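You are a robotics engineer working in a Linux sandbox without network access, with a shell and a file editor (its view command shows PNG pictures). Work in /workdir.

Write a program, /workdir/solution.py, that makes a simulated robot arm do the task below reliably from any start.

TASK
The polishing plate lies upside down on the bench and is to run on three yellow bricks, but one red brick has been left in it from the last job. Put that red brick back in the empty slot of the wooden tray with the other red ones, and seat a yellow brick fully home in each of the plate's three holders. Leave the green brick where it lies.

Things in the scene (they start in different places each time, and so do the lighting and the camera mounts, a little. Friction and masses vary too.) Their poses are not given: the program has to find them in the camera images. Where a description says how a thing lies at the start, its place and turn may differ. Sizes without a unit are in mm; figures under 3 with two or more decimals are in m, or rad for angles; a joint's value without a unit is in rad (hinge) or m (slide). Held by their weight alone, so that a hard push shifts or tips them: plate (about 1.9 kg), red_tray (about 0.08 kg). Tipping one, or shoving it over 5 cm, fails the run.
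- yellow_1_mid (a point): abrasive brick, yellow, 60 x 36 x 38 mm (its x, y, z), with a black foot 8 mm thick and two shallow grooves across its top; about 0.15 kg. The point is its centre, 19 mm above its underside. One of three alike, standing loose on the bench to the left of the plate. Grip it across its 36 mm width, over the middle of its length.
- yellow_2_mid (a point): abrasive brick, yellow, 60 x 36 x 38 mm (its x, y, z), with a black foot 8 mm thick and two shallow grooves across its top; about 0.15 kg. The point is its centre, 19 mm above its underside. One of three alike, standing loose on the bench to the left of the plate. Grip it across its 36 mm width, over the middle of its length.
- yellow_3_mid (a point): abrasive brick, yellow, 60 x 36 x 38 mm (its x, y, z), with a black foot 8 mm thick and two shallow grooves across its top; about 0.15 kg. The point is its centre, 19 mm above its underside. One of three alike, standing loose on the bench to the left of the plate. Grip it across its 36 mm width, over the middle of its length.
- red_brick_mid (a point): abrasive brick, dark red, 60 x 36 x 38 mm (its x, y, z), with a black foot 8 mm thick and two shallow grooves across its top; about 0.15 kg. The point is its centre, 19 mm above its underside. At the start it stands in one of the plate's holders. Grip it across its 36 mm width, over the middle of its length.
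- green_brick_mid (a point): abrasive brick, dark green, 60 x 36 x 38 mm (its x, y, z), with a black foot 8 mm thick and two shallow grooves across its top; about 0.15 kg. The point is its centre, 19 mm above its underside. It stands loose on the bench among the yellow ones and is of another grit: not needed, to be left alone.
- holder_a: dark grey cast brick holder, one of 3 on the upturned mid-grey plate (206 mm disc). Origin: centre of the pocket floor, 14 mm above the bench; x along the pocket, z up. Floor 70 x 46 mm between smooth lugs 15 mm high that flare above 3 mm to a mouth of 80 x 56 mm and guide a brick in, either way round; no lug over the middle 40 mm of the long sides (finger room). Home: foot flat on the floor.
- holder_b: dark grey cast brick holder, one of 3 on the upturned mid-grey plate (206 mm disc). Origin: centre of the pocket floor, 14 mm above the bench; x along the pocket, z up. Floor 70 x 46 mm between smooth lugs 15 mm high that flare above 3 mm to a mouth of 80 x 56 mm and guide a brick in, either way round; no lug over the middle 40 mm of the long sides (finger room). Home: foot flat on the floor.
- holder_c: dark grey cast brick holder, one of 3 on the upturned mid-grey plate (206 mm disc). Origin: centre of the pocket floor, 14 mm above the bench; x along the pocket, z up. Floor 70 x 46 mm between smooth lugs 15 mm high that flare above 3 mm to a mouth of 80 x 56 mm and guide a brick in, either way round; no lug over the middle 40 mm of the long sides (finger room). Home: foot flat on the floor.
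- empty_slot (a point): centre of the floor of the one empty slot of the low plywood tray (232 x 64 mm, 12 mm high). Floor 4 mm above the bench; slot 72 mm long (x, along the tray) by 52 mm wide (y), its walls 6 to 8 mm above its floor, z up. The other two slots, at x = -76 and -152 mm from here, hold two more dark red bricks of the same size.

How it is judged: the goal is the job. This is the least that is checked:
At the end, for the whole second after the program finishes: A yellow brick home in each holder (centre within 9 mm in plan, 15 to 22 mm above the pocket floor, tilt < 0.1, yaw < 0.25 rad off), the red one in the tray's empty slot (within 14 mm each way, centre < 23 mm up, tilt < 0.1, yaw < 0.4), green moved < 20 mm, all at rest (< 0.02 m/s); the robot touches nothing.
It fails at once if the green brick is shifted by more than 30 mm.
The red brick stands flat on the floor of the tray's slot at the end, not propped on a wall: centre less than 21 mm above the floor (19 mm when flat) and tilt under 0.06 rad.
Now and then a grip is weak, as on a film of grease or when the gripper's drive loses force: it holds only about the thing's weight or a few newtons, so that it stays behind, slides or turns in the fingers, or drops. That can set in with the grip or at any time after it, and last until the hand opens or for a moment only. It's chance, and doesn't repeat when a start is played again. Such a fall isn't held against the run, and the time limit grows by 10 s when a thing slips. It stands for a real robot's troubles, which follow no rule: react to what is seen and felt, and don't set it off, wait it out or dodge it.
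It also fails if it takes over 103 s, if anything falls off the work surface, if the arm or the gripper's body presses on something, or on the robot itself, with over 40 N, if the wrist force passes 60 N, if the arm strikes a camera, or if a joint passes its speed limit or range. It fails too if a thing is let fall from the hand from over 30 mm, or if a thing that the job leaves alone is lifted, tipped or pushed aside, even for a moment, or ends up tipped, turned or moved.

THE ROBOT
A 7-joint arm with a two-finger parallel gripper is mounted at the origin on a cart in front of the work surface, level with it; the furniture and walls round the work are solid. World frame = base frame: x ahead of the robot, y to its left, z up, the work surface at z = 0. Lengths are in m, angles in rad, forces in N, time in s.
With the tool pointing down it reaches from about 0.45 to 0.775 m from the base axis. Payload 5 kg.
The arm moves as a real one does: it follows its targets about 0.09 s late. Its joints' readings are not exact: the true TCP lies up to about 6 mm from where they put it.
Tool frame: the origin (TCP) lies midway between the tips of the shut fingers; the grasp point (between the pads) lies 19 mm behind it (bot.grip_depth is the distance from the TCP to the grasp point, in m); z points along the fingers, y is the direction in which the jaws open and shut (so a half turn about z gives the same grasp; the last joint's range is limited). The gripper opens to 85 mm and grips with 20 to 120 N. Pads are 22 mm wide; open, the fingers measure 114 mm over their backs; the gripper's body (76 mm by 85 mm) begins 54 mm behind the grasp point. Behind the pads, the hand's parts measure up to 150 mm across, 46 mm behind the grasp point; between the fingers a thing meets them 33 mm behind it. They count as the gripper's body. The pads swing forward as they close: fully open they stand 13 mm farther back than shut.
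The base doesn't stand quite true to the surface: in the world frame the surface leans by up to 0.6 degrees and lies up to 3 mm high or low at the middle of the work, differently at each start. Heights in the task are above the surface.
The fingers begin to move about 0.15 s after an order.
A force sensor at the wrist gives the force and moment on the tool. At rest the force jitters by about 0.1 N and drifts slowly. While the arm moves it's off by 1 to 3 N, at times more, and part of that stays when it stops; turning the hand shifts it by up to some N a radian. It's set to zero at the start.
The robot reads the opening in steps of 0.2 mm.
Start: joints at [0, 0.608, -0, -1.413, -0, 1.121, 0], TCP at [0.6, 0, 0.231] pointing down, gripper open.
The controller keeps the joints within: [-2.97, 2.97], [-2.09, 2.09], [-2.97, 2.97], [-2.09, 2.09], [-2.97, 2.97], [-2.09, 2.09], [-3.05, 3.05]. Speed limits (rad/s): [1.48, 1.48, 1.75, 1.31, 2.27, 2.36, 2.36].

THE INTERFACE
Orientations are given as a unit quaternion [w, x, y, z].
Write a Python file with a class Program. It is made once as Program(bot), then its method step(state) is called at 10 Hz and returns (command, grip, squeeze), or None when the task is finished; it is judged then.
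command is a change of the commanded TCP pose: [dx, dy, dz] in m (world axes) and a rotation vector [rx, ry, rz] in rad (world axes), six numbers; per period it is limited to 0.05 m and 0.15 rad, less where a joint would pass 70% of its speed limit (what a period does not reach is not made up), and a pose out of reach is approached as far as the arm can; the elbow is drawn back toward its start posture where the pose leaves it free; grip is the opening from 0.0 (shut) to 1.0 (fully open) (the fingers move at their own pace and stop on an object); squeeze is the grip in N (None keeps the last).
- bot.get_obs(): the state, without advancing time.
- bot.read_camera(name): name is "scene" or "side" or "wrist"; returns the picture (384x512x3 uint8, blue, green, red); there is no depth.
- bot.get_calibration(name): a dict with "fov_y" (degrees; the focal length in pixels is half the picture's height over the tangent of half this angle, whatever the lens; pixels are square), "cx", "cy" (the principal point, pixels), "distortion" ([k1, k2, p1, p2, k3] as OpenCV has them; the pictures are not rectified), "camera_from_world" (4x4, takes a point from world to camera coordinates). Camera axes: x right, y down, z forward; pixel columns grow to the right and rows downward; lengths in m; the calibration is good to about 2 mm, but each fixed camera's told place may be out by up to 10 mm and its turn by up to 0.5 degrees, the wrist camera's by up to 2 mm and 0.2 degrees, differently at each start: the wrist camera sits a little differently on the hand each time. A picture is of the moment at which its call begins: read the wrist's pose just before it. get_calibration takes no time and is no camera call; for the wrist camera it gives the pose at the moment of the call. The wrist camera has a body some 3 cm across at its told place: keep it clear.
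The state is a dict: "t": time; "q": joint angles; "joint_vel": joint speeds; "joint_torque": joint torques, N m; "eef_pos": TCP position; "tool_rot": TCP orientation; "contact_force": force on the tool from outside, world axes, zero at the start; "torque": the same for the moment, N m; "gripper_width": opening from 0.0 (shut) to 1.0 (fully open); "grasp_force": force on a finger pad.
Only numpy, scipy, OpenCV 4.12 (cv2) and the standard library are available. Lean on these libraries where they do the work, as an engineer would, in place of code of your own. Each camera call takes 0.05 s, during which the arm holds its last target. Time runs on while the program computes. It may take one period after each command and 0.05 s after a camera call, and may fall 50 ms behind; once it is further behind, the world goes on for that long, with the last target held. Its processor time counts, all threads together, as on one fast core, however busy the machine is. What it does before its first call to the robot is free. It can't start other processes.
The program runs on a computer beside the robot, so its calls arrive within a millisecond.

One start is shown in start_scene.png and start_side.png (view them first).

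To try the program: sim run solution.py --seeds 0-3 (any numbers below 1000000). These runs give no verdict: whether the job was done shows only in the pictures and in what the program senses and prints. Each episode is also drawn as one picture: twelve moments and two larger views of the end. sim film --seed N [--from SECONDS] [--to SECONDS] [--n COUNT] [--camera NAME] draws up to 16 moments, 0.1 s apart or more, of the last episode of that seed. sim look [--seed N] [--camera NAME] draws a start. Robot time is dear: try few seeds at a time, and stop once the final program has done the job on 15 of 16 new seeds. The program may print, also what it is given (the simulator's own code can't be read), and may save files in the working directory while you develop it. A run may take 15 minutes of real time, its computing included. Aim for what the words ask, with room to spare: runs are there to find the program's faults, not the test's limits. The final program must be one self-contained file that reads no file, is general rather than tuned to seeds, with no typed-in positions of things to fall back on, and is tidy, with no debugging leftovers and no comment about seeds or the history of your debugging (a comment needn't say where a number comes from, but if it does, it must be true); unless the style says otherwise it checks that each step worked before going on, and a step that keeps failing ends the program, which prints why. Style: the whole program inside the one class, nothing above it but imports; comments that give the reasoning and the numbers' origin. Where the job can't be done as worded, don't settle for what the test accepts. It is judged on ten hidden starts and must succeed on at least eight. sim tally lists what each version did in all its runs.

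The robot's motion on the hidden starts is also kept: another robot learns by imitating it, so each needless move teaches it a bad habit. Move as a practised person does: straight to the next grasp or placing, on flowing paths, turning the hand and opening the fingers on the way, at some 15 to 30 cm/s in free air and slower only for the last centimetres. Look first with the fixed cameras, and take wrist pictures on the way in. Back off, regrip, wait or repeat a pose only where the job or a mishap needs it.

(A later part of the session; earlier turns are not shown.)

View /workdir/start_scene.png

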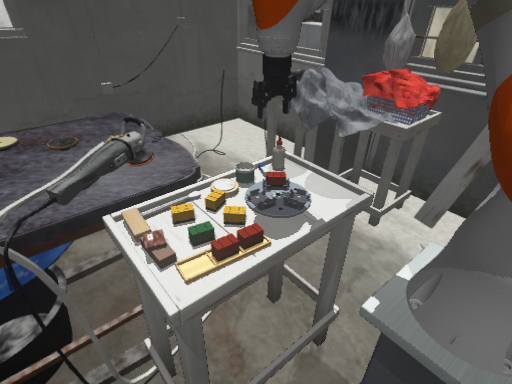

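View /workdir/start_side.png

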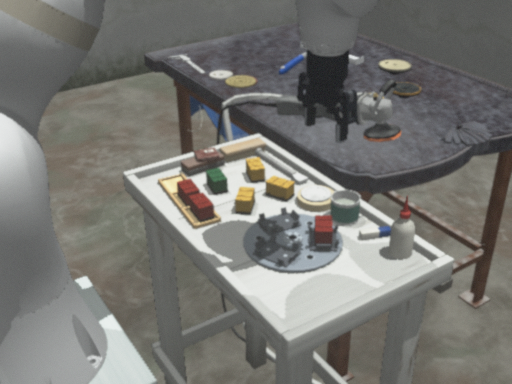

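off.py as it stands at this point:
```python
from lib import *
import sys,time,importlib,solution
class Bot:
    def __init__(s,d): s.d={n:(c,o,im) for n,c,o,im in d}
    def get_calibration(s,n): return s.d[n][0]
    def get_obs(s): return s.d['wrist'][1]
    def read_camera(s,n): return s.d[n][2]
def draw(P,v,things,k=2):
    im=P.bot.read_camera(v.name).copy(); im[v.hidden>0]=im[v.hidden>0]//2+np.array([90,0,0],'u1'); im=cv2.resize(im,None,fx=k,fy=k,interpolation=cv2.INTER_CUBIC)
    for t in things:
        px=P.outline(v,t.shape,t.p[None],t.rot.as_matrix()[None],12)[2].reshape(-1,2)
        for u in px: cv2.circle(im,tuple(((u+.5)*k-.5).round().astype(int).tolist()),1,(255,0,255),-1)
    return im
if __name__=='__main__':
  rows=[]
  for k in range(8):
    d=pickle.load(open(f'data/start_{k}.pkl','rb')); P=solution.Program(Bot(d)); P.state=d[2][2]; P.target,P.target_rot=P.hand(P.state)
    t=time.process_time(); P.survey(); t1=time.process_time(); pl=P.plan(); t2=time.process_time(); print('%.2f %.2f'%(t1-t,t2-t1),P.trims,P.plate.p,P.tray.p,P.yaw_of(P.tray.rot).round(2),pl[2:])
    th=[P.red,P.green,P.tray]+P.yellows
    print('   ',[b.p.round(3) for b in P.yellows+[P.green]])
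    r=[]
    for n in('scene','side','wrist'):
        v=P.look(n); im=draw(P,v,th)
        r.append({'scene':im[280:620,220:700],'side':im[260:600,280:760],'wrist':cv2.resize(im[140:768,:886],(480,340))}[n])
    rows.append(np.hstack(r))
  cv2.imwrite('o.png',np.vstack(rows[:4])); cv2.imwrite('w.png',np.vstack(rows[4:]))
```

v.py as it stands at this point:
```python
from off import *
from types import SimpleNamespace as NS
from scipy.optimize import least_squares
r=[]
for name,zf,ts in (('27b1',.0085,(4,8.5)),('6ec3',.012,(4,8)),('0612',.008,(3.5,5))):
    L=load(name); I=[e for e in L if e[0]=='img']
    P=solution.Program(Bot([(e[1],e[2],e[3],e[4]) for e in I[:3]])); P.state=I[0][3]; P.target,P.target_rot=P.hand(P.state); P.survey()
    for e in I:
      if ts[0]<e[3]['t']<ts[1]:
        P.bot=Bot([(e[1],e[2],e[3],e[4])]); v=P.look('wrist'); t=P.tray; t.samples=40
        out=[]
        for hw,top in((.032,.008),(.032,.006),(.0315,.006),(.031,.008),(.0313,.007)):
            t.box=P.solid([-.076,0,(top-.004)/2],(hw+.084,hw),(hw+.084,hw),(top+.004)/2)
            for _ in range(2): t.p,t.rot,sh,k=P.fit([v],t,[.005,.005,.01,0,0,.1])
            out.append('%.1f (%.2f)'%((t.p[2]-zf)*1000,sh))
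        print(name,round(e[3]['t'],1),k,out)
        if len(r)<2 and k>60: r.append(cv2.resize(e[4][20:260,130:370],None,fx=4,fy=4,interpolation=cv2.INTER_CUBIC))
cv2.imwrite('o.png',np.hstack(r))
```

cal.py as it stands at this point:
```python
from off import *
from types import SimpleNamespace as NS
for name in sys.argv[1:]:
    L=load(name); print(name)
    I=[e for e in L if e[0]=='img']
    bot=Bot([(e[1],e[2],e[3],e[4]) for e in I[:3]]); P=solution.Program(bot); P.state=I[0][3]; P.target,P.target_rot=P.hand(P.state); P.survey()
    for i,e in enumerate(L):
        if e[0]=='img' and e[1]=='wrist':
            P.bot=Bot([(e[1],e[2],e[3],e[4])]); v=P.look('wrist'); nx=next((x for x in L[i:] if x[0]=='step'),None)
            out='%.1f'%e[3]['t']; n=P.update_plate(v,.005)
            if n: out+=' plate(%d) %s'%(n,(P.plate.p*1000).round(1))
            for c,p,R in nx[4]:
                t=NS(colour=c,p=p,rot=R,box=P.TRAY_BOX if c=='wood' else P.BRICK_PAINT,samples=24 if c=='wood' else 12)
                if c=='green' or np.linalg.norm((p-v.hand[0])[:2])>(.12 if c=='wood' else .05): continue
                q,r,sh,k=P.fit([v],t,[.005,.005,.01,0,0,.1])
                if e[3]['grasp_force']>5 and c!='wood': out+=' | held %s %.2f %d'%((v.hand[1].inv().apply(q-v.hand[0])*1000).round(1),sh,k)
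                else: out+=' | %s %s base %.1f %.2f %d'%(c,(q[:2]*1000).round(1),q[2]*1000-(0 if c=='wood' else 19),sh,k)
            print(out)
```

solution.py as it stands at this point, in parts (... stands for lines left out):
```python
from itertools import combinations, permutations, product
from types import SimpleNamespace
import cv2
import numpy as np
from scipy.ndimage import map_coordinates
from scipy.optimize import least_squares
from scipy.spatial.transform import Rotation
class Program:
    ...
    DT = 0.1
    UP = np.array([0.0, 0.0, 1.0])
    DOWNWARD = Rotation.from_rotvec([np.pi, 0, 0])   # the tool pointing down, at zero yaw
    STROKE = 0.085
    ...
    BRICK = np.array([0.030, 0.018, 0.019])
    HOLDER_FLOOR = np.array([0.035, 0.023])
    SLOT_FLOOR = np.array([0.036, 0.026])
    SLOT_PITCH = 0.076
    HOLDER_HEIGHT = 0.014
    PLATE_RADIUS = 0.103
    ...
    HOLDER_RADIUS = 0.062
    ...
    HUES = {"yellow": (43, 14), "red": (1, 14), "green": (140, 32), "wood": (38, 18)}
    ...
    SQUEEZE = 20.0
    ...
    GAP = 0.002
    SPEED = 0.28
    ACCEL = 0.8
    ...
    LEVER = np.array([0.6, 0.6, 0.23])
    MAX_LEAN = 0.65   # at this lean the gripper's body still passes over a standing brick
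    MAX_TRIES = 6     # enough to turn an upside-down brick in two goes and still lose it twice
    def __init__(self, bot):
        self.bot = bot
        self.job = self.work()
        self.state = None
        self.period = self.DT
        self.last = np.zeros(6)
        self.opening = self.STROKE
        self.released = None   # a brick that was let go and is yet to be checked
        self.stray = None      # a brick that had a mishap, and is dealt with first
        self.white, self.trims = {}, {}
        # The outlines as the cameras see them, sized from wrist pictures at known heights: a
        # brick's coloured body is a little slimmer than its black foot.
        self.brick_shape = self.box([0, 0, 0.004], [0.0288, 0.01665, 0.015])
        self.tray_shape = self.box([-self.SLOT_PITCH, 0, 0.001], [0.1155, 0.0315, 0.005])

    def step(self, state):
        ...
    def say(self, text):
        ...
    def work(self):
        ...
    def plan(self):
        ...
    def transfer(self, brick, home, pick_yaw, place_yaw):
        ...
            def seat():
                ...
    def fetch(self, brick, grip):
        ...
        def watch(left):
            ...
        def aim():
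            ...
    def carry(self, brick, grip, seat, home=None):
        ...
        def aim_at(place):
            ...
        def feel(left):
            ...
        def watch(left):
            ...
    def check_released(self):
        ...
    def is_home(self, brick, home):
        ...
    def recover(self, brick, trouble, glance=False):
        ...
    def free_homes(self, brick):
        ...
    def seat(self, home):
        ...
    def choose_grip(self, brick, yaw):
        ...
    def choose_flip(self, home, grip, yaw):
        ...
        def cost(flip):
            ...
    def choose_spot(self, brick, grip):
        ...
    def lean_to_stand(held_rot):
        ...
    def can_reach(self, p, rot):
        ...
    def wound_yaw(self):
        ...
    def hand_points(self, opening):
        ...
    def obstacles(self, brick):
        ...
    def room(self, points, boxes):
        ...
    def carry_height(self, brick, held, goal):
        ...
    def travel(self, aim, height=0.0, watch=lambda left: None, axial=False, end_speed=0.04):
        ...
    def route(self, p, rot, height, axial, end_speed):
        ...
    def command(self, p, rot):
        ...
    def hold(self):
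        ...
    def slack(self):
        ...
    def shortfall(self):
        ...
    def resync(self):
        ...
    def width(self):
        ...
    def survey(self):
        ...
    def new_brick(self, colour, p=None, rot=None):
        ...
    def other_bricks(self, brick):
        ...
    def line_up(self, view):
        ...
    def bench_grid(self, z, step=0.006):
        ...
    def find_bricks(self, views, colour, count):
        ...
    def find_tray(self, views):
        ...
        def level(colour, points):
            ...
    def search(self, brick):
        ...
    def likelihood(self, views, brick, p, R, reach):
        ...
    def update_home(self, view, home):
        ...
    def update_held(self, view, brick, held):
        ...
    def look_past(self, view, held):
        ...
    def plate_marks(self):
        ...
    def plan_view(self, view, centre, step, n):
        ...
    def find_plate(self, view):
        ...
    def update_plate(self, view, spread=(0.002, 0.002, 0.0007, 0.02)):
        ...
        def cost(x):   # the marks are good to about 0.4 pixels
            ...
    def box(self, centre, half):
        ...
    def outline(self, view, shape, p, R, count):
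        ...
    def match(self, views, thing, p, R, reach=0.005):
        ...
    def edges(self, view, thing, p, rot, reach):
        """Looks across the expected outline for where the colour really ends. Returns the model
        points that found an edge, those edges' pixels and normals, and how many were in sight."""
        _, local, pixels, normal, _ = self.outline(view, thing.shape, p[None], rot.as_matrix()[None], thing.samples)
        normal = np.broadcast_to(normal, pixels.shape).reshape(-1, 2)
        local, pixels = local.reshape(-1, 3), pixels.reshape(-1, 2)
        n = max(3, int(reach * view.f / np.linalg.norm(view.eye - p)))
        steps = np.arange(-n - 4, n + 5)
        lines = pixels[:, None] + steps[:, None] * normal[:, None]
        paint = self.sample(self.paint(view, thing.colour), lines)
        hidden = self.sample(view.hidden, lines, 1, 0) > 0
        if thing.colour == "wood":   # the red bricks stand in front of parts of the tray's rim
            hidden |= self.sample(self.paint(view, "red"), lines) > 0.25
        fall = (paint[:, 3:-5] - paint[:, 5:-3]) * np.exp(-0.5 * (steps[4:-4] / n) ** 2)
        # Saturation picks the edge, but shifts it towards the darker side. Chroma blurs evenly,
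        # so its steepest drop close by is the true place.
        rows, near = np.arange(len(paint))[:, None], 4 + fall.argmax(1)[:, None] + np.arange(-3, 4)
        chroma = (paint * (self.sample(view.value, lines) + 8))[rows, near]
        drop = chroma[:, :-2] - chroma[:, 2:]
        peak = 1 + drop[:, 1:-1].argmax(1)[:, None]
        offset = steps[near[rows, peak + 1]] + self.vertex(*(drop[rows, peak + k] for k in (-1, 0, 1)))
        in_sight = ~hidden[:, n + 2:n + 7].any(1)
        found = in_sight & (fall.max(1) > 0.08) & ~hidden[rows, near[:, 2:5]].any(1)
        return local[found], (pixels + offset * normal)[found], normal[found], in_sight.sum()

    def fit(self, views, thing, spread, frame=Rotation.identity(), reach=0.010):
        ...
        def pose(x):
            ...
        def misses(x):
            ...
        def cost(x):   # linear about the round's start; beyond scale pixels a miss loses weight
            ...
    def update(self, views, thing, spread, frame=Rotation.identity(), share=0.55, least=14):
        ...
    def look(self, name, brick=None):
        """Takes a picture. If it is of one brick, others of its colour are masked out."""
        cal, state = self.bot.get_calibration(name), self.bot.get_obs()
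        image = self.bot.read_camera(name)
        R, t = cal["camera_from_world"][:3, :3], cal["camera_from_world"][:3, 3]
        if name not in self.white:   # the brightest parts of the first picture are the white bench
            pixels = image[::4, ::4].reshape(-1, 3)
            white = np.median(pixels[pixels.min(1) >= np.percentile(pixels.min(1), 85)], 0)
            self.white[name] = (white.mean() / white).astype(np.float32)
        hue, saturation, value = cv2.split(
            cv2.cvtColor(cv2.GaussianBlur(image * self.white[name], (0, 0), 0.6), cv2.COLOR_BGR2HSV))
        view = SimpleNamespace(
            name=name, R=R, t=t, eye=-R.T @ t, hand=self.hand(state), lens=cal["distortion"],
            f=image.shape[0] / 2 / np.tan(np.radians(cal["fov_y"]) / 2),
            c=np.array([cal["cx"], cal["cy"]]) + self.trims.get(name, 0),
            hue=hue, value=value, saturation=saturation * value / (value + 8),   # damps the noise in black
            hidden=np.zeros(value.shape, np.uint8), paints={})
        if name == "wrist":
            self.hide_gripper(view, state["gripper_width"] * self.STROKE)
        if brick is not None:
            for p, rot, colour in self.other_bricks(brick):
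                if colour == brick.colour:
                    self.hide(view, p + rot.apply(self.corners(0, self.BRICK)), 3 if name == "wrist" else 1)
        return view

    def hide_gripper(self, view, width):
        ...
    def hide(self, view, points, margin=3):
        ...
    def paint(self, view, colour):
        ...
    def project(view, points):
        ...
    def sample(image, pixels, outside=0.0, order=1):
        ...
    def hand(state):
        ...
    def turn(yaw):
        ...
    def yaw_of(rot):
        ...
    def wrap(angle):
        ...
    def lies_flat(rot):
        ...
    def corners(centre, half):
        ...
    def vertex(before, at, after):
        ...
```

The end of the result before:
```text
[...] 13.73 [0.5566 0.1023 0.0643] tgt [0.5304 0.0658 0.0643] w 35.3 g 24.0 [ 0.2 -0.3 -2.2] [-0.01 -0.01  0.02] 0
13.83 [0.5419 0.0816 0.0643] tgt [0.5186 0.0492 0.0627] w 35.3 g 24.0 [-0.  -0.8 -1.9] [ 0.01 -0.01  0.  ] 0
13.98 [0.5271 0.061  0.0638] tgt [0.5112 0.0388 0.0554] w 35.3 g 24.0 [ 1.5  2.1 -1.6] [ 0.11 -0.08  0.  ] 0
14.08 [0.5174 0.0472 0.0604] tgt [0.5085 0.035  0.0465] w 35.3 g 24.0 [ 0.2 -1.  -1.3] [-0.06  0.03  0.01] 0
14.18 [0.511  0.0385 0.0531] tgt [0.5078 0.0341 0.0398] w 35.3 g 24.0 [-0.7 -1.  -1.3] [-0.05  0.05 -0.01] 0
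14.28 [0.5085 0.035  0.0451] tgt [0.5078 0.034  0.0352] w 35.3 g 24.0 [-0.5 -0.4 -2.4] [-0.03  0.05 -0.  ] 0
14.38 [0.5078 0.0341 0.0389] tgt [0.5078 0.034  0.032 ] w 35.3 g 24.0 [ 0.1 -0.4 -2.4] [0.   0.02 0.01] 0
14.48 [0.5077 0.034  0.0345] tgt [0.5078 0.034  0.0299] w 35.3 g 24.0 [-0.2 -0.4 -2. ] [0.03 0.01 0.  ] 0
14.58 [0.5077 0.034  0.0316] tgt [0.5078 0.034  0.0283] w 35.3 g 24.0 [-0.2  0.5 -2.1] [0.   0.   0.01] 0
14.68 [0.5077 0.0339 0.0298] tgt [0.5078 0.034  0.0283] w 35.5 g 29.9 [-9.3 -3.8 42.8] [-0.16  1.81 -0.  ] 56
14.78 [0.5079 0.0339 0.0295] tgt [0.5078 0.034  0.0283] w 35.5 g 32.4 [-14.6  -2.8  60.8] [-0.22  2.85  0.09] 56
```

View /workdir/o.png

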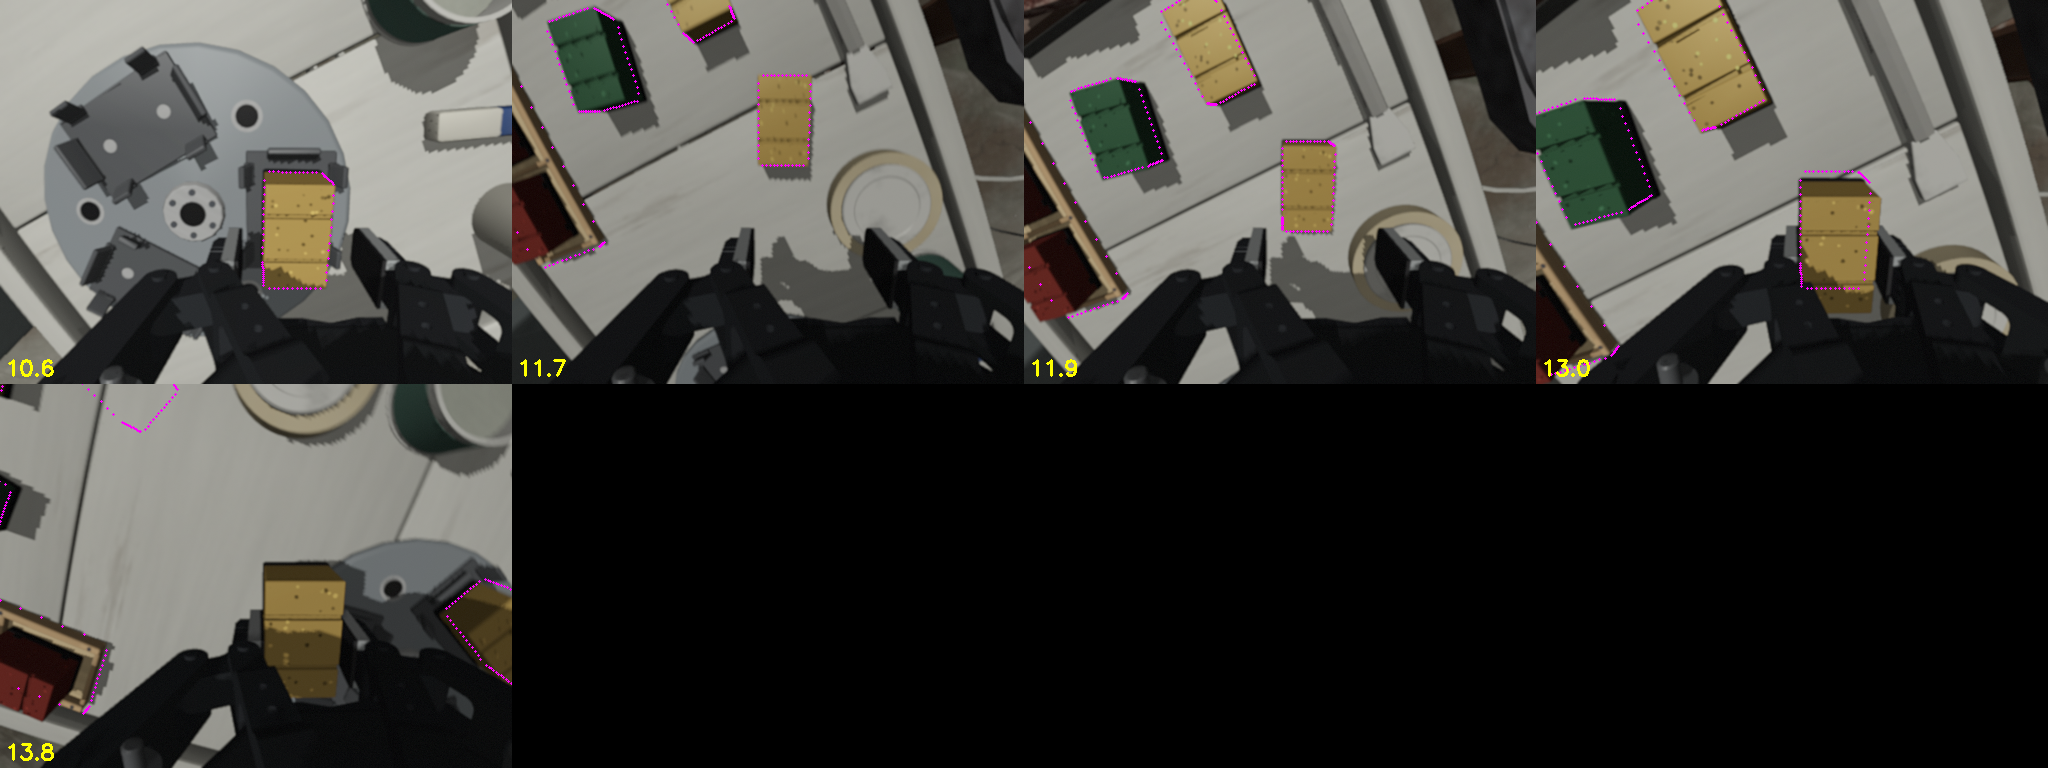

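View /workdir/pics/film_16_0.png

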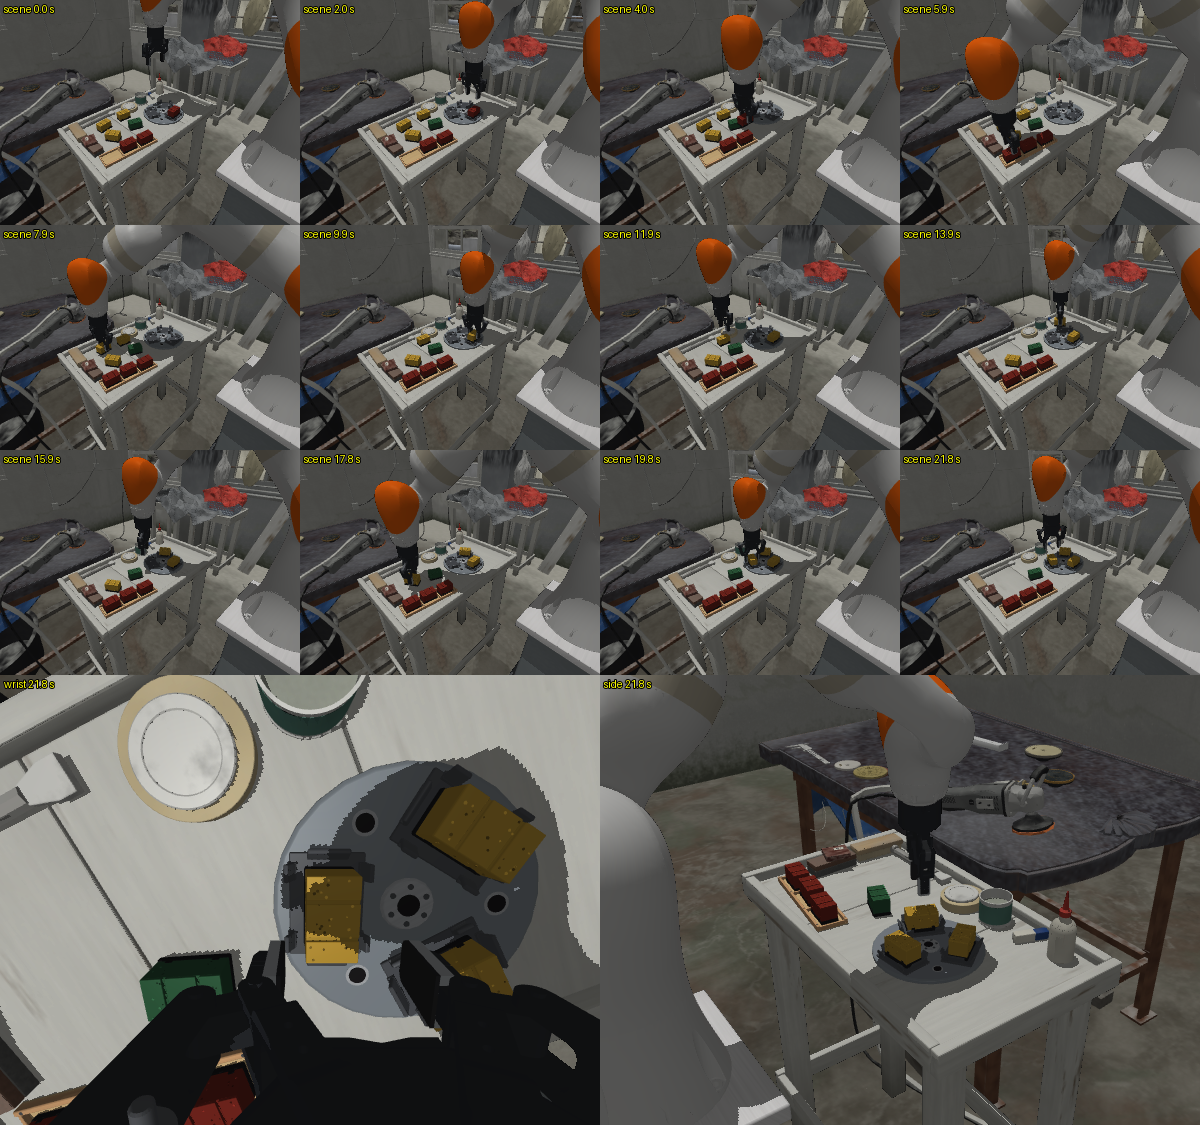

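```bash
cd /workdir; cat > v.py <<'E'
from off import *
from scipy.spatial.transform import Rotation as Ro
for name in ('a430','d8ab','0095','7c89','27b1'):
    L=load(name); print(name)
    I=[e for e in L if e[0]=='img']
    P=solution.Program(Bot([(e[1],e[2],e[3],e[4]) for e in I[:3]])); P.state=I[0][3]; P.target,P.target_rot=P.hand(P.state); P.survey()
    P.brick_shape=P.box([0,0,.004],[.029,.01675,.015])
    for e in I[3:]:
        if e[3]['grasp_force']<5: continue
        P.bot=Bot([(e[1],e[2],e[3],e[4])]); v=P.look('wrist'); p,rot=v.hand
        col='red' if P.paint(v,'red')[220:280,280:330].mean()>.2 else 'yellow'
        b=P.new_brick(col,p+rot.apply([0,0,-.008]),rot*P.DOWNWARD); b.samples=24; o=''
        for pitch in (0,.08):
            q,r,a,n=P.fit([v],b,[.006,.0015,.006,0,pitch,0],frame=rot)
            o+=' %s %.2f %d/%d'%((rot.inv().apply(q-p)*1000).round(1),(rot.inv()*r*P.DOWNWARD).as_rotvec()[1],a,n)
        print('%.1f %s g%.1f'%(e[3]['t'],col,e[3]['grasp_force']),o)
    g=[(e[1]['t'],e[1]['grasp_force']) for e in L if e[0]=='step']
    print('  jumps',[(round(b[0],1),round(a[1],1),round(b[1],1)) for a,b in zip(g,g[1:]) if abs(a[1]-b[1])>.6 and min(a[1],b[1])>0])
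E
python3 v.py
```

```text
a430
3.1 red g20.3  [ 0.1  0.2 -8.2] -0.00 62/62 [ 0.1  0.2 -8.4] 0.02 62/62
4.2 red g20.3  [-0.5  0.4 -6.3] -0.00 58/61 [-0.4  0.4 -6.8] 0.02 61/61
4.6 red g20.3  [-0.4  0.3 -6.6] -0.00 58/61 [-0.3  0.3 -7.3] 0.02 62/62
7.9 yellow g21.0  [ 0.2  0.1 -8.1] -0.00 55/62 [ 0.3  0.1 -8.5] 0.02 61/62
9.2 yellow g21.0  [ 0.5  0.  -9.2] -0.00 61/61 [ 0.5  0.1 -9.4] 0.02 60/60
12.9 yellow g20.6  [ 0.6  0.2 -8.2] -0.00 55/60 [ 0.7  0.2 -9. ] 0.02 61/61
13.7 yellow g20.5  [ 0.9  0.  -9.6] 0.00 57/59 [ 0.9  0.  -9.6] 0.00 55/58
17.7 yellow g20.2  [ 1.   0.1 -8.7] -0.00 60/60 [ 1.1  0.1 -9.1] 0.01 60/60
18.7 yellow g20.2  [ 1.2  0.1 -9.3] -0.00 58/58 [ 1.2  0.1 -9.4] 0.00 58/58
  jumps [(2.9, 13.5, 20.3), (7.7, 14.6, 21.0), (12.7, 14.2, 20.6), (17.5, 15.3, 20.2)]
d8ab
2.7 red g24.0  [-0.2 -1.8 -4.9] 0.00 63/64 [-0.2 -1.8 -4.9] -0.00 63/64
3.6 red g24.1  [-0.4 -1.7 -4.2] 0.00 61/64 [-0.4 -1.7 -4.3] 0.00 61/64
3.9 red g24.1  [-0.5 -1.7 -4.3] 0.00 63/64 [-0.6 -1.7 -4.2] -0.00 63/64
7.5 yellow g20.3  [-0.8 -1.9 -7.8] -0.00 63/64 [-0.8 -1.8 -7.9] 0.01 62/63
8.4 yellow g20.3  [-0.9 -2.  -7.7] -0.00 62/63 [-0.9 -2.  -8. ] 0.02 62/63
11.6 yellow g20.3  [ 0.1 -1.8 -8.1] -0.00 62/63 [ 0.2 -1.8 -8.2] 0.01 62/63
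12.5 yellow g20.3  [ 0.  -1.9 -7.9] -0.00 56/63 [ 0.1 -1.9 -8.2] 0.01 58/63
16.1 yellow g20.2  [ 0.9 -1.9 -9.7] 0.00 63/63 [ 0.9 -1.9 -9.7] -0.00 63/63
17.4 yellow g20.3  [ 1.  -1.8 -9.8] -0.00 62/63 [ 1.  -1.8 -9.9] 0.01 62/63
  jumps [(2.5, 14.5, 20.3), (2.6, 20.3, 18.5), (2.7, 18.5, 24.0), (7.3, 13.8, 20.3), (11.4, 14.7, 20.3), (15.9, 15.6, 20.2)]
0095
2.7 red g20.3  [ 0.7 -0.1 -7.8] 0.00 62/62 [ 0.7 -0.1 -7.9] 0.01 61/61
4.5 red g21.3  [-0.   0.4 -4.3] -0.00 63/63 [ 0.   0.4 -4.4] 0.00 63/63
4.9 red g21.3  [ 0.3 -0.  -5.6] -0.00 62/62 [ 0.3 -0.  -5.6] -0.00 62/62
8.6 yellow g20.3  [ 0.7  0.2 -7. ] 0.00 60/62 [ 0.8  0.2 -7.7] 0.02 62/62
9.4 yellow g20.3  [ 0.9  0.1 -7.7] 0.00 60/62 [ 1.   0.1 -8.2] 0.02 59/61
13.0 yellow g23.9  [-0.3 -0.1 -4.3] -0.00 63/63 [-0.3 -0.1 -4.4] 0.01 62/62
13.8 yellow g24.0  [-0.  -0.1 -5.2] -0.00 62/62 [-0.  -0.1 -5.4] 0.01 63/63
  jumps [(2.5, 15.8, 20.3), (3.0, 20.3, 21.2), (5.9, 21.3, 23.8), (8.4, 15.4, 20.3), (12.8, 13.8, 20.4), (13.0, 20.4, 23.9), (14.7, 24.0, 29.9), (14.8, 29.9, 32.4)]
7c89
3.5 red g20.2  [-0.3 -0.4 -7.9] -0.00 62/62 [-0.3 -0.3 -8.1] 0.01 62/62
4.4 red g20.2  [-0.5 -0.2 -7.1] 0.00 62/62 [-0.5 -0.2 -7.2] 0.00 62/62
4.9 red g20.2  [-0.5 -0.2 -7.2] -0.00 62/62 [-0.5 -0.2 -7.4] 0.01 62/62
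7.9 yellow g20.3  [ 1.  -0.4 -9.3] -0.00 62/62 [ 1.  -0.3 -9.6] 0.01 62/62
9.0 yellow g20.3  [ 1.  -0.4 -9.3] -0.00 62/62 [ 1.1 -0.4 -9.6] 0.02 62/62
12.6 yellow g20.3  [ 0.6 -0.5 -8.4] 0.00 62/62 [ 0.6 -0.4 -8.7] 0.02 62/62
13.5 yellow g20.3  [ 0.7 -0.5 -8.7] -0.00 62/62 [ 0.7 -0.5 -9. ] 0.02 62/62
17.7 yellow g20.5  [ 0.9 -0.6 -9.7] -0.00 61/62 [  1.   -0.6 -10.1] 0.01 62/62
19.4 yellow g20.5  [ 1.  -0.6 -9.5] -0.00 60/62 [ 1.  -0.6 -9.6] 0.00 60/62
  jumps [(3.3, 16.3, 20.2), (7.7, 16.7, 20.3), (12.4, 15.2, 20.3), (17.5, 15.1, 20.5)]
27b1
2.9 red g40.1  [  1.9   0.1 -11.8] -0.00 57/57 [  1.9   0.1 -11.9] 0.01 57/57
4.9 red g40.0  [ 0.9  0.6 -8. ] -0.00 55/58 [ 0.9  0.6 -8.2] 0.00 55/58
5.3 red g40.0  [ 1.2  0.3 -9.1] -0.00 55/57 [ 1.2  0.3 -9.2] 0.00 55/57
9.1 yellow g40.3  [  1.6   0.4 -10.7] 0.00 55/57 [  1.7   0.4 -11.5] 0.02 55/57
10.3 yellow g40.1  [  1.6   0.5 -11.3] -0.00 48/57 [  1.6   0.6 -11.6] 0.01 48/57
10.7 yellow g40.4  [  2.3   0.  -14. ] -0.00 55/57 [  2.3   0.  -14.5] 0.02 57/57
15.0 yellow g39.7  [ 1.1  0.7 -9.3] -0.00 55/57 [ 1.1  0.7 -9.8] 0.01 55/57
16.0 yellow g39.7  [ 1.2  0.7 -9.8] -0.00 55/57 [  1.3   0.7 -10.4] 0.02 55/57
16.3 yellow g39.7  [  1.3   0.6 -10.2] 0.00 55/57 [  1.4   0.6 -10.8] 0.02 55/57
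  jumps [(2.6, 19.3, 39.3), (2.7, 39.3, 40.1), (6.4, 40.1, 45.4), (6.6, 44.8, 3.9), (8.9, 20.5, 40.3), (10.9, 40.4, 36.8), (11.0, 36.8, 34.9), (12.1, 34.9, 39.9), (14.8, 29.4, 39.7), (17.6, 39.8, 46.6)]
```

```bash
cd /workdir; cat > v.py <<'E'
from off import *
import re
src=open('solution.py').read()
res={}
for G in (1,1.5,2.2):
  s=src.replace("chroma = (paint * (self.sample(view.value, lines) + 8))[rows, near]","chroma = self.sample(view.chroma, lines[rows, near]) * np.clip(paint[rows,near]/(self.sample(view.saturation, lines[rows, near])+1e-6),0,1)").replace("paints={})","paints={}, chroma=np.ptp(cv2.GaussianBlur((image*self.white[name])**%f,(0,0),.6),axis=2))"%G)
  ns={}; exec(s,ns)
  for name in ('a430','d8ab','0095','7c89','27b1'):
    L=load(name)
    I=[e for e in L if e[0]=='img']
    P=ns['Program'](Bot([(e[1],e[2],e[3],e[4]) for e in I[:3]])); P.look('wrist')
    P.brick_shape=P.box([0,0,.004],[.029,.01675,.015])
    for e in I[3:]:
        if e[3]['grasp_force']<5: continue
        P.bot=Bot([(e[1],e[2],e[3],e[4])]); v=P.look('wrist'); p,rot=v.hand
        col='red' if P.paint(v,'red')[220:280,280:330].mean()>.2 else 'yellow'
        b=P.new_brick(col,p+rot.apply([0,0,-.008]),rot*P.DOWNWARD); b.samples=24
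        q,r,a,n=P.fit([v],b,[.006,.0015,.006,0,0,0],frame=rot)
        res.setdefault((name,round(e[3]['t'],1),col),[]).append(rot.inv().apply(q-p)[2]*1000)
for k,v in res.items(): print(k,np.round(v,1))
r=[]
I=[e for e in load('27b1') if e[0]=='img']
for t in (2.9,4.9,9.1,10.7):
    e=min(I,key=lambda e:abs(e[3]['t']-t)); r.append(cv2.resize(e[4][165:265,245:365],None,fx=7,fy=7,interpolation=cv2.INTER_NEAREST)); print(e[4][210,340:356].T)
cv2.imwrite('o.png',np.vstack([np.hstack(r[:2]),np.hstack(r[2:])]))
E
python3 v.py
```

View /workdir/o.png

```text
('a430', 3.1, 'red') [-8.3 -8.  -7.4]
('a430', 4.2, 'red') [-6.3 -6.7 -7.2]
('a430', 4.6, 'red') [-6.2 -6.7 -7.3]
('a430', 7.9, 'yellow') [-7.9 -8.1 -8.2]
('a430', 9.2, 'yellow') [-9.2 -8.8 -8.3]
('a430', 12.9, 'yellow') [-8.3 -8.4 -8.5]
('a430', 13.7, 'yellow') [-9.2 -8.9 -8.5]
('a430', 17.7, 'yellow') [-8.7 -8.4 -8.4]
('a430', 18.7, 'yellow') [-9.3 -8.7 -8.7]
('d8ab', 2.7, 'red') [-4.9 -4.9 -4.9]
('d8ab', 3.6, 'red') [-4.1 -4.4 -5.1]
('d8ab', 3.9, 'red') [-4.1 -4.6 -5.4]
('d8ab', 7.5, 'yellow') [-7.7 -7.9 -8.1]
('d8ab', 8.4, 'yellow') [-7.6 -7.7 -7.7]
('d8ab', 11.6, 'yellow') [-8.1 -8.2 -8.3]
('d8ab', 12.5, 'yellow') [-7.8 -7.7 -7.6]
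('d8ab', 16.1, 'yellow') [-9.7 -9.8 -9.6]
('d8ab', 17.4, 'yellow') [-9.8 -9.5 -9.2]
('0095', 2.7, 'red') [-7.8 -7.8 -7.3]
('0095', 4.5, 'red') [-4.1 -4.7 -5.6]
('0095', 4.9, 'red') [-5.6 -5.4 -5.4]
('0095', 8.6, 'yellow') [-6.9 -6.9 -6.7]
('0095', 9.4, 'yellow') [-7.6 -7.2 -6.6]
('0095', 13.0, 'yellow') [-4.2 -4.1 -4. ]
('0095', 13.8, 'yellow') [-5.2 -5.  -4.6]
('7c89', 3.5, 'red') [-7.9 -8.1 -8.2]
('7c89', 4.4, 'red') [-7.  -7.6 -8.1]
('7c89', 4.9, 'red') [-7.1 -7.7 -8.3]
('7c89', 7.9, 'yellow') [-9.4 -9.5 -9.7]
('7c89', 9.0, 'yellow') [-9.3 -9.5 -9.7]
('7c89', 12.6, 'yellow') [-8.4 -8.4 -8.5]
('7c89', 13.5, 'yellow') [-8.7 -8.5 -8.2]
('7c89', 17.7, 'yellow') [-9.6 -9.9 -9.9]
('7c89', 19.4, 'yellow') [-9.4 -9.6 -9.7]
('27b1', 2.9, 'red') [-11.7 -11.3 -10.4]
('27b1', 4.9, 'red') [ -7.7  -8.2 -10. ]
('27b1', 5.3, 'red') [-8.8 -8.7 -9.8]
('27b1', 9.1, 'yellow') [-10.6 -10.3 -11.8]
('27b1', 10.3, 'yellow') [-11.2 -11.6 -12.2]
('27b1', 10.7, 'yellow') [-13.9 -13.6 -13. ]
('27b1', 15.0, 'yellow') [ -9.2  -9.2 -10.4]
('27b1', 16.0, 'yellow') [ -9.7  -9.7 -10.4]
('27b1', 16.3, 'yellow') [-10.1  -9.7 -10.7]
[[ 31  30  29  29  29  28  30  27  26  39  99 164 197 205 203 203]
 [ 35  34  33  34  34  33  34  31  31  42 104 171 204 212 210 210]
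 [ 80  79  79  79  79  78  79  77  77  79 116 173 205 212 211 210]]
[[ 41  40  42  42  42  42  41  42  40  48 103 153 169 170 168 168]
 [ 48  48  49  48  48  48  49  48  46  54 110 160 177 177 176 176]
 [118 118 119 118 118 118 118 118 118 115 131 162 176 177 177 177]]
[[ 79  79  78  78  79  78  79  78  79  79  77  78 105 144 163 167]
 [142 142 142 142 142 142 142 142 142 142 142 140 141 156 170 174]
 [168 168 168 168 168 168 168 168 168 169 168 166 160 161 170 174]]
[[ 76  75  76  75  75  76  76  74  76  76  75  70  60  62  67  67]
 [138 137 138 138 137 138 138 137 138 139 139 129  98  69  65  65]
 [164 163 164 163 163 164 164 163 164 164 165 155 117  73  61  62]]
```

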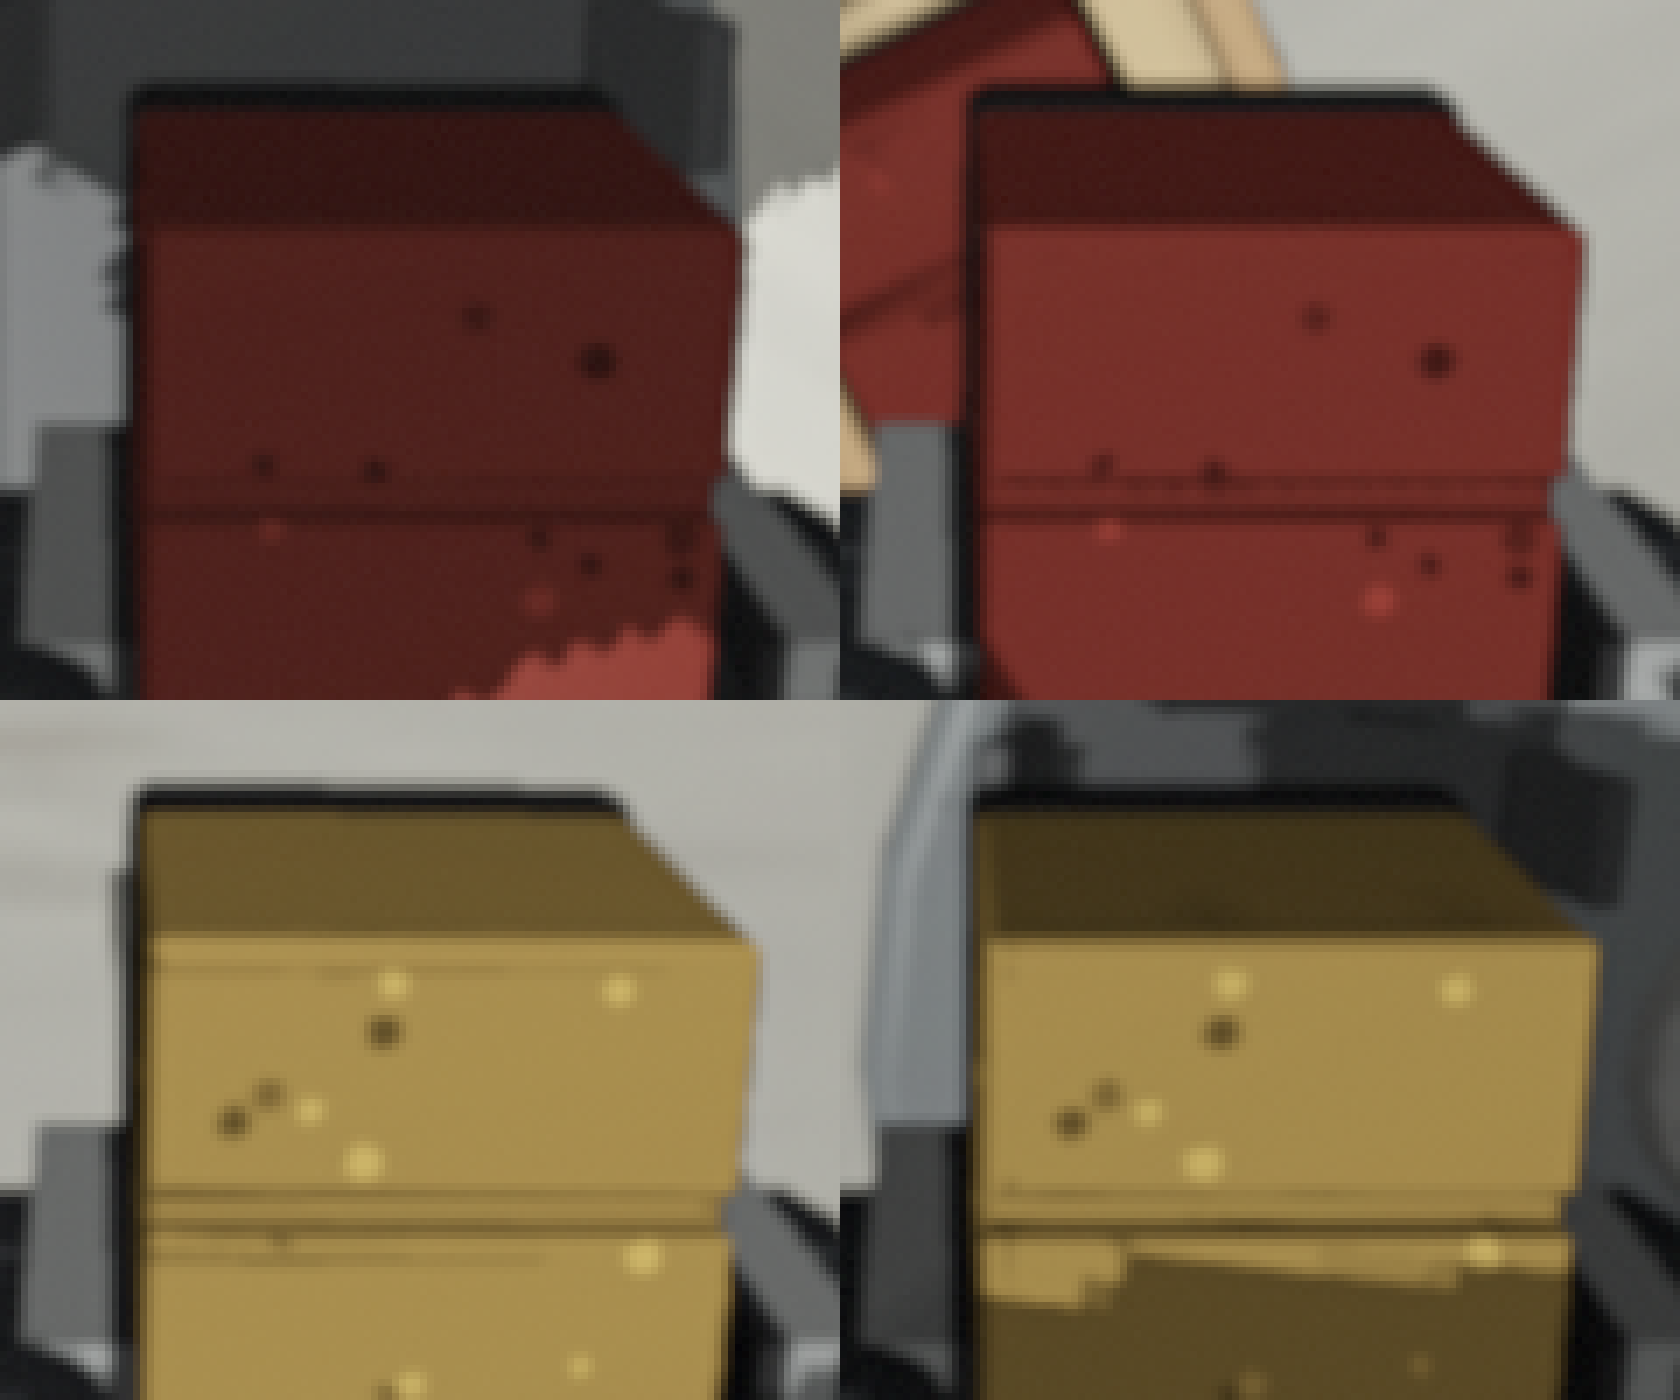

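```bash
cd /workdir; python3 - <<'E'
s=open('solution.py').read()
def rep(a,b):
    global s
    assert s.count(a)==1,a
    s=s.replace(a,b)
rep('''        # Saturation picks the edge, but shifts it towards the darker side. Chroma blurs evenly,
        # so its steepest drop close by is the true place.
''','''        # Saturation picks the edge, but shifts it towards the darker side. Chroma in linear light
        # blurs evenly, so its steepest drop close by is the true place.
''')
rep('''        chroma = (paint * (self.sample(view.value, lines) + 8))[rows, near]
''','''        chroma = paint[rows, near] * self.sample(view.chroma_gain, lines[rows, near])
''')
rep('''        hue, saturation, value = cv2.split(
            cv2.cvtColor(cv2.GaussianBlur(image * self.white[name], (0, 0), 0.6), cv2.COLOR_BGR2HSV))
''','''        image = image * self.white[name]
        hue, saturation, value = cv2.split(cv2.cvtColor(cv2.GaussianBlur(image, (0, 0), 0.6), cv2.COLOR_BGR2HSV))
        saturation *= value / (value + 8)   # damps the noise in black
        linear = cv2.split(cv2.GaussianBlur(cv2.pow(image, 2.2), (0, 0), 0.6))   # undoes the usual gamma
''')
rep('''            hue=hue, value=value, saturation=saturation * value / (value + 8),   # damps the noise in black
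''','''            hue=hue, value=value, saturation=saturation, chroma_gain=np.ptp(linear, axis=0) / (saturation + 0.01),
''')
rep("[0.0288, 0.01665, 0.015]","[0.029, 0.01675, 0.015]")
open('solution.py','w').write(s)
E
cat > cal.py <<'E'
from off import *
from types import SimpleNamespace as NS
for name in sys.argv[1:]:
    L=load(name); print(name)
    I=[e for e in L if e[0]=='img']
    bot=Bot([(e[1],e[2],e[3],e[4]) for e in I[:3]]); P=solution.Program(bot); P.state=I[0][3]; P.target,P.target_rot=P.hand(P.state); P.survey()
    for i,e in enumerate(L):
        if e[0]=='img' and e[1]=='wrist':
            P.bot=Bot([(e[1],e[2],e[3],e[4])]); t0=time.process_time(); v=P.look('wrist'); t0=time.process_time()-t0; nx=next((x for x in L[i:] if x[0]=='step'),None)
            out='%.1f'%e[3]['t']; n=P.update_plate(v,(.003,.003,.005,.03))
            if n: out+=' plate(%d) %s'%(n,(P.plate.p*1000).round(1))
            held=e[3]['grasp_force']>5
            if held:
                p,rot=v.hand; col='red' if P.paint(v,'red')[220:280,280:330].mean()>.2 else 'yellow'
                b=P.new_brick(col,p+rot.apply([0,0,-.008]),rot*P.DOWNWARD); q,r,a,n=P.fit([v],b,[.006,.0015,.006,0,0,0],frame=rot); out+=' | held %.1f'%(rot.inv().apply(q-p)[2]*1000)
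                P.hide(v,q+r.apply(P.corners(0,P.BRICK)))
            for c,p,R in nx[4]:
                t=NS(colour=c,p=p,rot=R,shape=P.tray_shape if c=='wood' else P.brick_shape,samples=24 if c=='wood' else 12)
                if c=='green' or (held and c!='wood') or np.linalg.norm((p-v.hand[0])[:2])>(.12 if c=='wood' else .05): continue
                q,r,a,k=P.fit([v],t,[.005,.005,.01,0,0,.1])
                out+=' | %s %s base %.1f %d/%d'%(c,(q[:2]*1000).round(1),q[2]*1000-(0 if c=='wood' else 19),a,k)
            print(out)
    print(t0)
E
python3 cal.py 27b1 6ec3 0612 a430 7c89
```

```text
27b1
0.1 plate(8) [507.9 -25.9   1. ]
1.5 plate(7) [508.5 -24.8   0.6] | red [455.9 -58. ] base 12.2 63/72
1.8 plate(6) [509.1 -24.3   0.2] | red [456.4 -57.9] base 11.8 72/72
2.9 plate(4) [509.4 -24.4   2. ] | held -10.5
4.9 | held -10.1 | wood [442.  390.4] base 9.1 48/48
5.3 | held -9.8 | wood [443.2 389.8] base 7.1 79/79
7.0 | red [444.8 390.5] base 7.7 66/72 | wood [446.  389.6] base 9.8 88/88
7.8 | yellow [627.8 321.7] base 2.3 62/72
8.1 | yellow [627.2 322.2] base 2.2 70/72
9.1 | held -11.4
10.3 | held -11.8
10.7 plate(5) [507.6 -26.8  -0.5] | held -12.2
12.6 plate(6) [508.2 -26.3   1.1] | yellow [506.8  34.7] base 15.3 71/72
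13.6 | yellow [638.8 217.8] base 2.9 72/72
14.0 | yellow [639.3 217.4] base 2.2 69/72
15.0 | held -10.3
16.0 | held -10.8
16.3 plate(3) [510.1 -28.5   0.3] | held -10.7
0.00864026299999976
6ec3
0.1 plate(7) [520.8  24.5   5.3]
1.8 plate(8) [522.7  21.5   4.8] | red [460.1  13.9] base 16.7 55/65
2.2 plate(7) [523.7  21.2   4.4] | red [461.4  14.6] base 18.5 70/72
3.3 plate(5) [524.2  21.6   4.7] | held -10.3
4.5 | held -10.4 | wood [448.9 383.6] base 13.0 52/52
4.9 | held -10.7 | wood [449.  383.9] base 11.6 82/83
6.6 | red [449.8 384.7] base 12.1 60/72 | wood [449.1 383.8] base 12.8 88/88
7.5 | yellow [627.  309.4] base 7.8 70/72
7.7 | yellow [627.6 309.6] base 7.8 70/72
8.8 | held -11.7
9.9 | held -10.6
10.3 plate(4) [523.9  21.7   4.6] | held -10.5
0.011408073999999768
0612
0.1 plate(6) [520.7  31.4   4.1]
1.6 plate(7) [519.9  28.    2.7] | red [462.   48.2] base 16.8 67/67
1.8 plate(7) [520.2  27.6   2.5] | red [462.1  47.8] base 16.8 71/72
3.0 plate(5) [520.7  27.7   2.2] | held -10.0
4.0 | held -20.0 | wood [436.6 348.2] base 9.8 49/50
4.4 | held -10.3 | wood [436.9 348.6] base 7.8 81/81
0.011392963999999672
a430
0.1 plate(7) [520.8  24.5   5.3]
1.8 plate(7) [522.9  21.4   4.8] | red [460.8  14.2] base 17.8 64/67
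2.1 plate(7) [523.4  21.2   4.5] | red [461.3  14.5] base 18.4 71/72
3.1 plate(5) [524.2  21.6   4.7] | held -8.1
4.2 | held -8.0
4.6 | held -8.2 | wood [448.7 384. ] base 13.3 84/85
5.9 | red [449.1 383.1] base 11.7 60/72 | wood [448.9 383.7] base 13.2 84/86
6.5 | yellow [534.9 321.5] base 10.3 45/47 | wood [446.9 385.2] base 9.0 73/73
6.8 | yellow [626.8 309.5] base 8.0 63/65
7.9 | held -8.6
9.2 plate(2) [523.9  21.6   4.7] | held -8.7
10.5 plate(5) [524.1  22.    4.7] | yellow [462.4  15.8] base 18.7 71/72
11.5
11.7 | yellow [634.9 192.6] base 3.2 61/72
12.9 | held -8.8
13.7 plate(3) [522.5  22.8   6.5] | held -8.6
15.1 plate(5) [522.6  23.    6.3] | yellow [558.4 -28.1] base 18.5 71/72
16.3
16.6 | yellow [533.4 320.9] base 6.7 61/66
17.7 | held -8.5 | wood [448.9 384.7] base 14.9 42/53
18.7 plate(3) [520.4  23.8   3.5] | held -8.6
20.1 plate(4) [521.   24.6   4.5] | yellow [546.4  80.1] base 19.3 72/72
0.00941891399999939
7c89
0.1 plate(8) [501.2 -30.4   0.2] | red [554.2  -0.8] base 13.5 65/72
2.2 plate(6) [502.7 -32.3   0.4] | red [556.   -2.4] base 15.2 72/72
2.4 plate(6) [502.9 -32.3   0.3] | red [555.9  -2.3] base 15.7 72/72
3.5 plate(4) [503.2 -31.9   0.1] | held -8.0
4.4 | held -8.0
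4.9 | held -8.2 | wood [448.7 327.8] base 8.0 81/85
6.2 | red [448.4 326.8] base 5.2 62/72 | wood [449.3 327.7] base 4.6 85/89
6.5 | red [448.6 326.6] base 3.8 62/64 | wood [448.7 327.7] base 5.8 95/95
6.7 | yellow [539.1 310.8] base 2.7 72/72 | wood [448.6 328.2] base 7.2 65/69
7.9 | held -9.4 | wood [449.  328.6] base 6.2 55/55
9.0 plate(4) [502.5 -32.4  -0.4] | held -9.4
10.4 plate(5) [503.  -32.1  -0.7] | yellow [556.6  -1.6] base 15.2 72/72
11.2
11.5 | yellow [543.4 192.4] base 2.5 72/72
12.6 | held -8.4
13.5 | held -8.0
14.8 plate(4) [502.2 -31.8   0.4] | yellow [450.1  -0.2] base 13.4 72/72
16.3
16.5 | yellow [628.2 336.7] base 4.8 67/67
17.7 | held -9.6
19.4 plate(3) [502.2 -30.8   0.5] | held -9.3
20.9 plate(2) [502.7 -31.    0.3] | yellow [501.3 -93.2] base 14.2 72/72
0.010614584999999899
```

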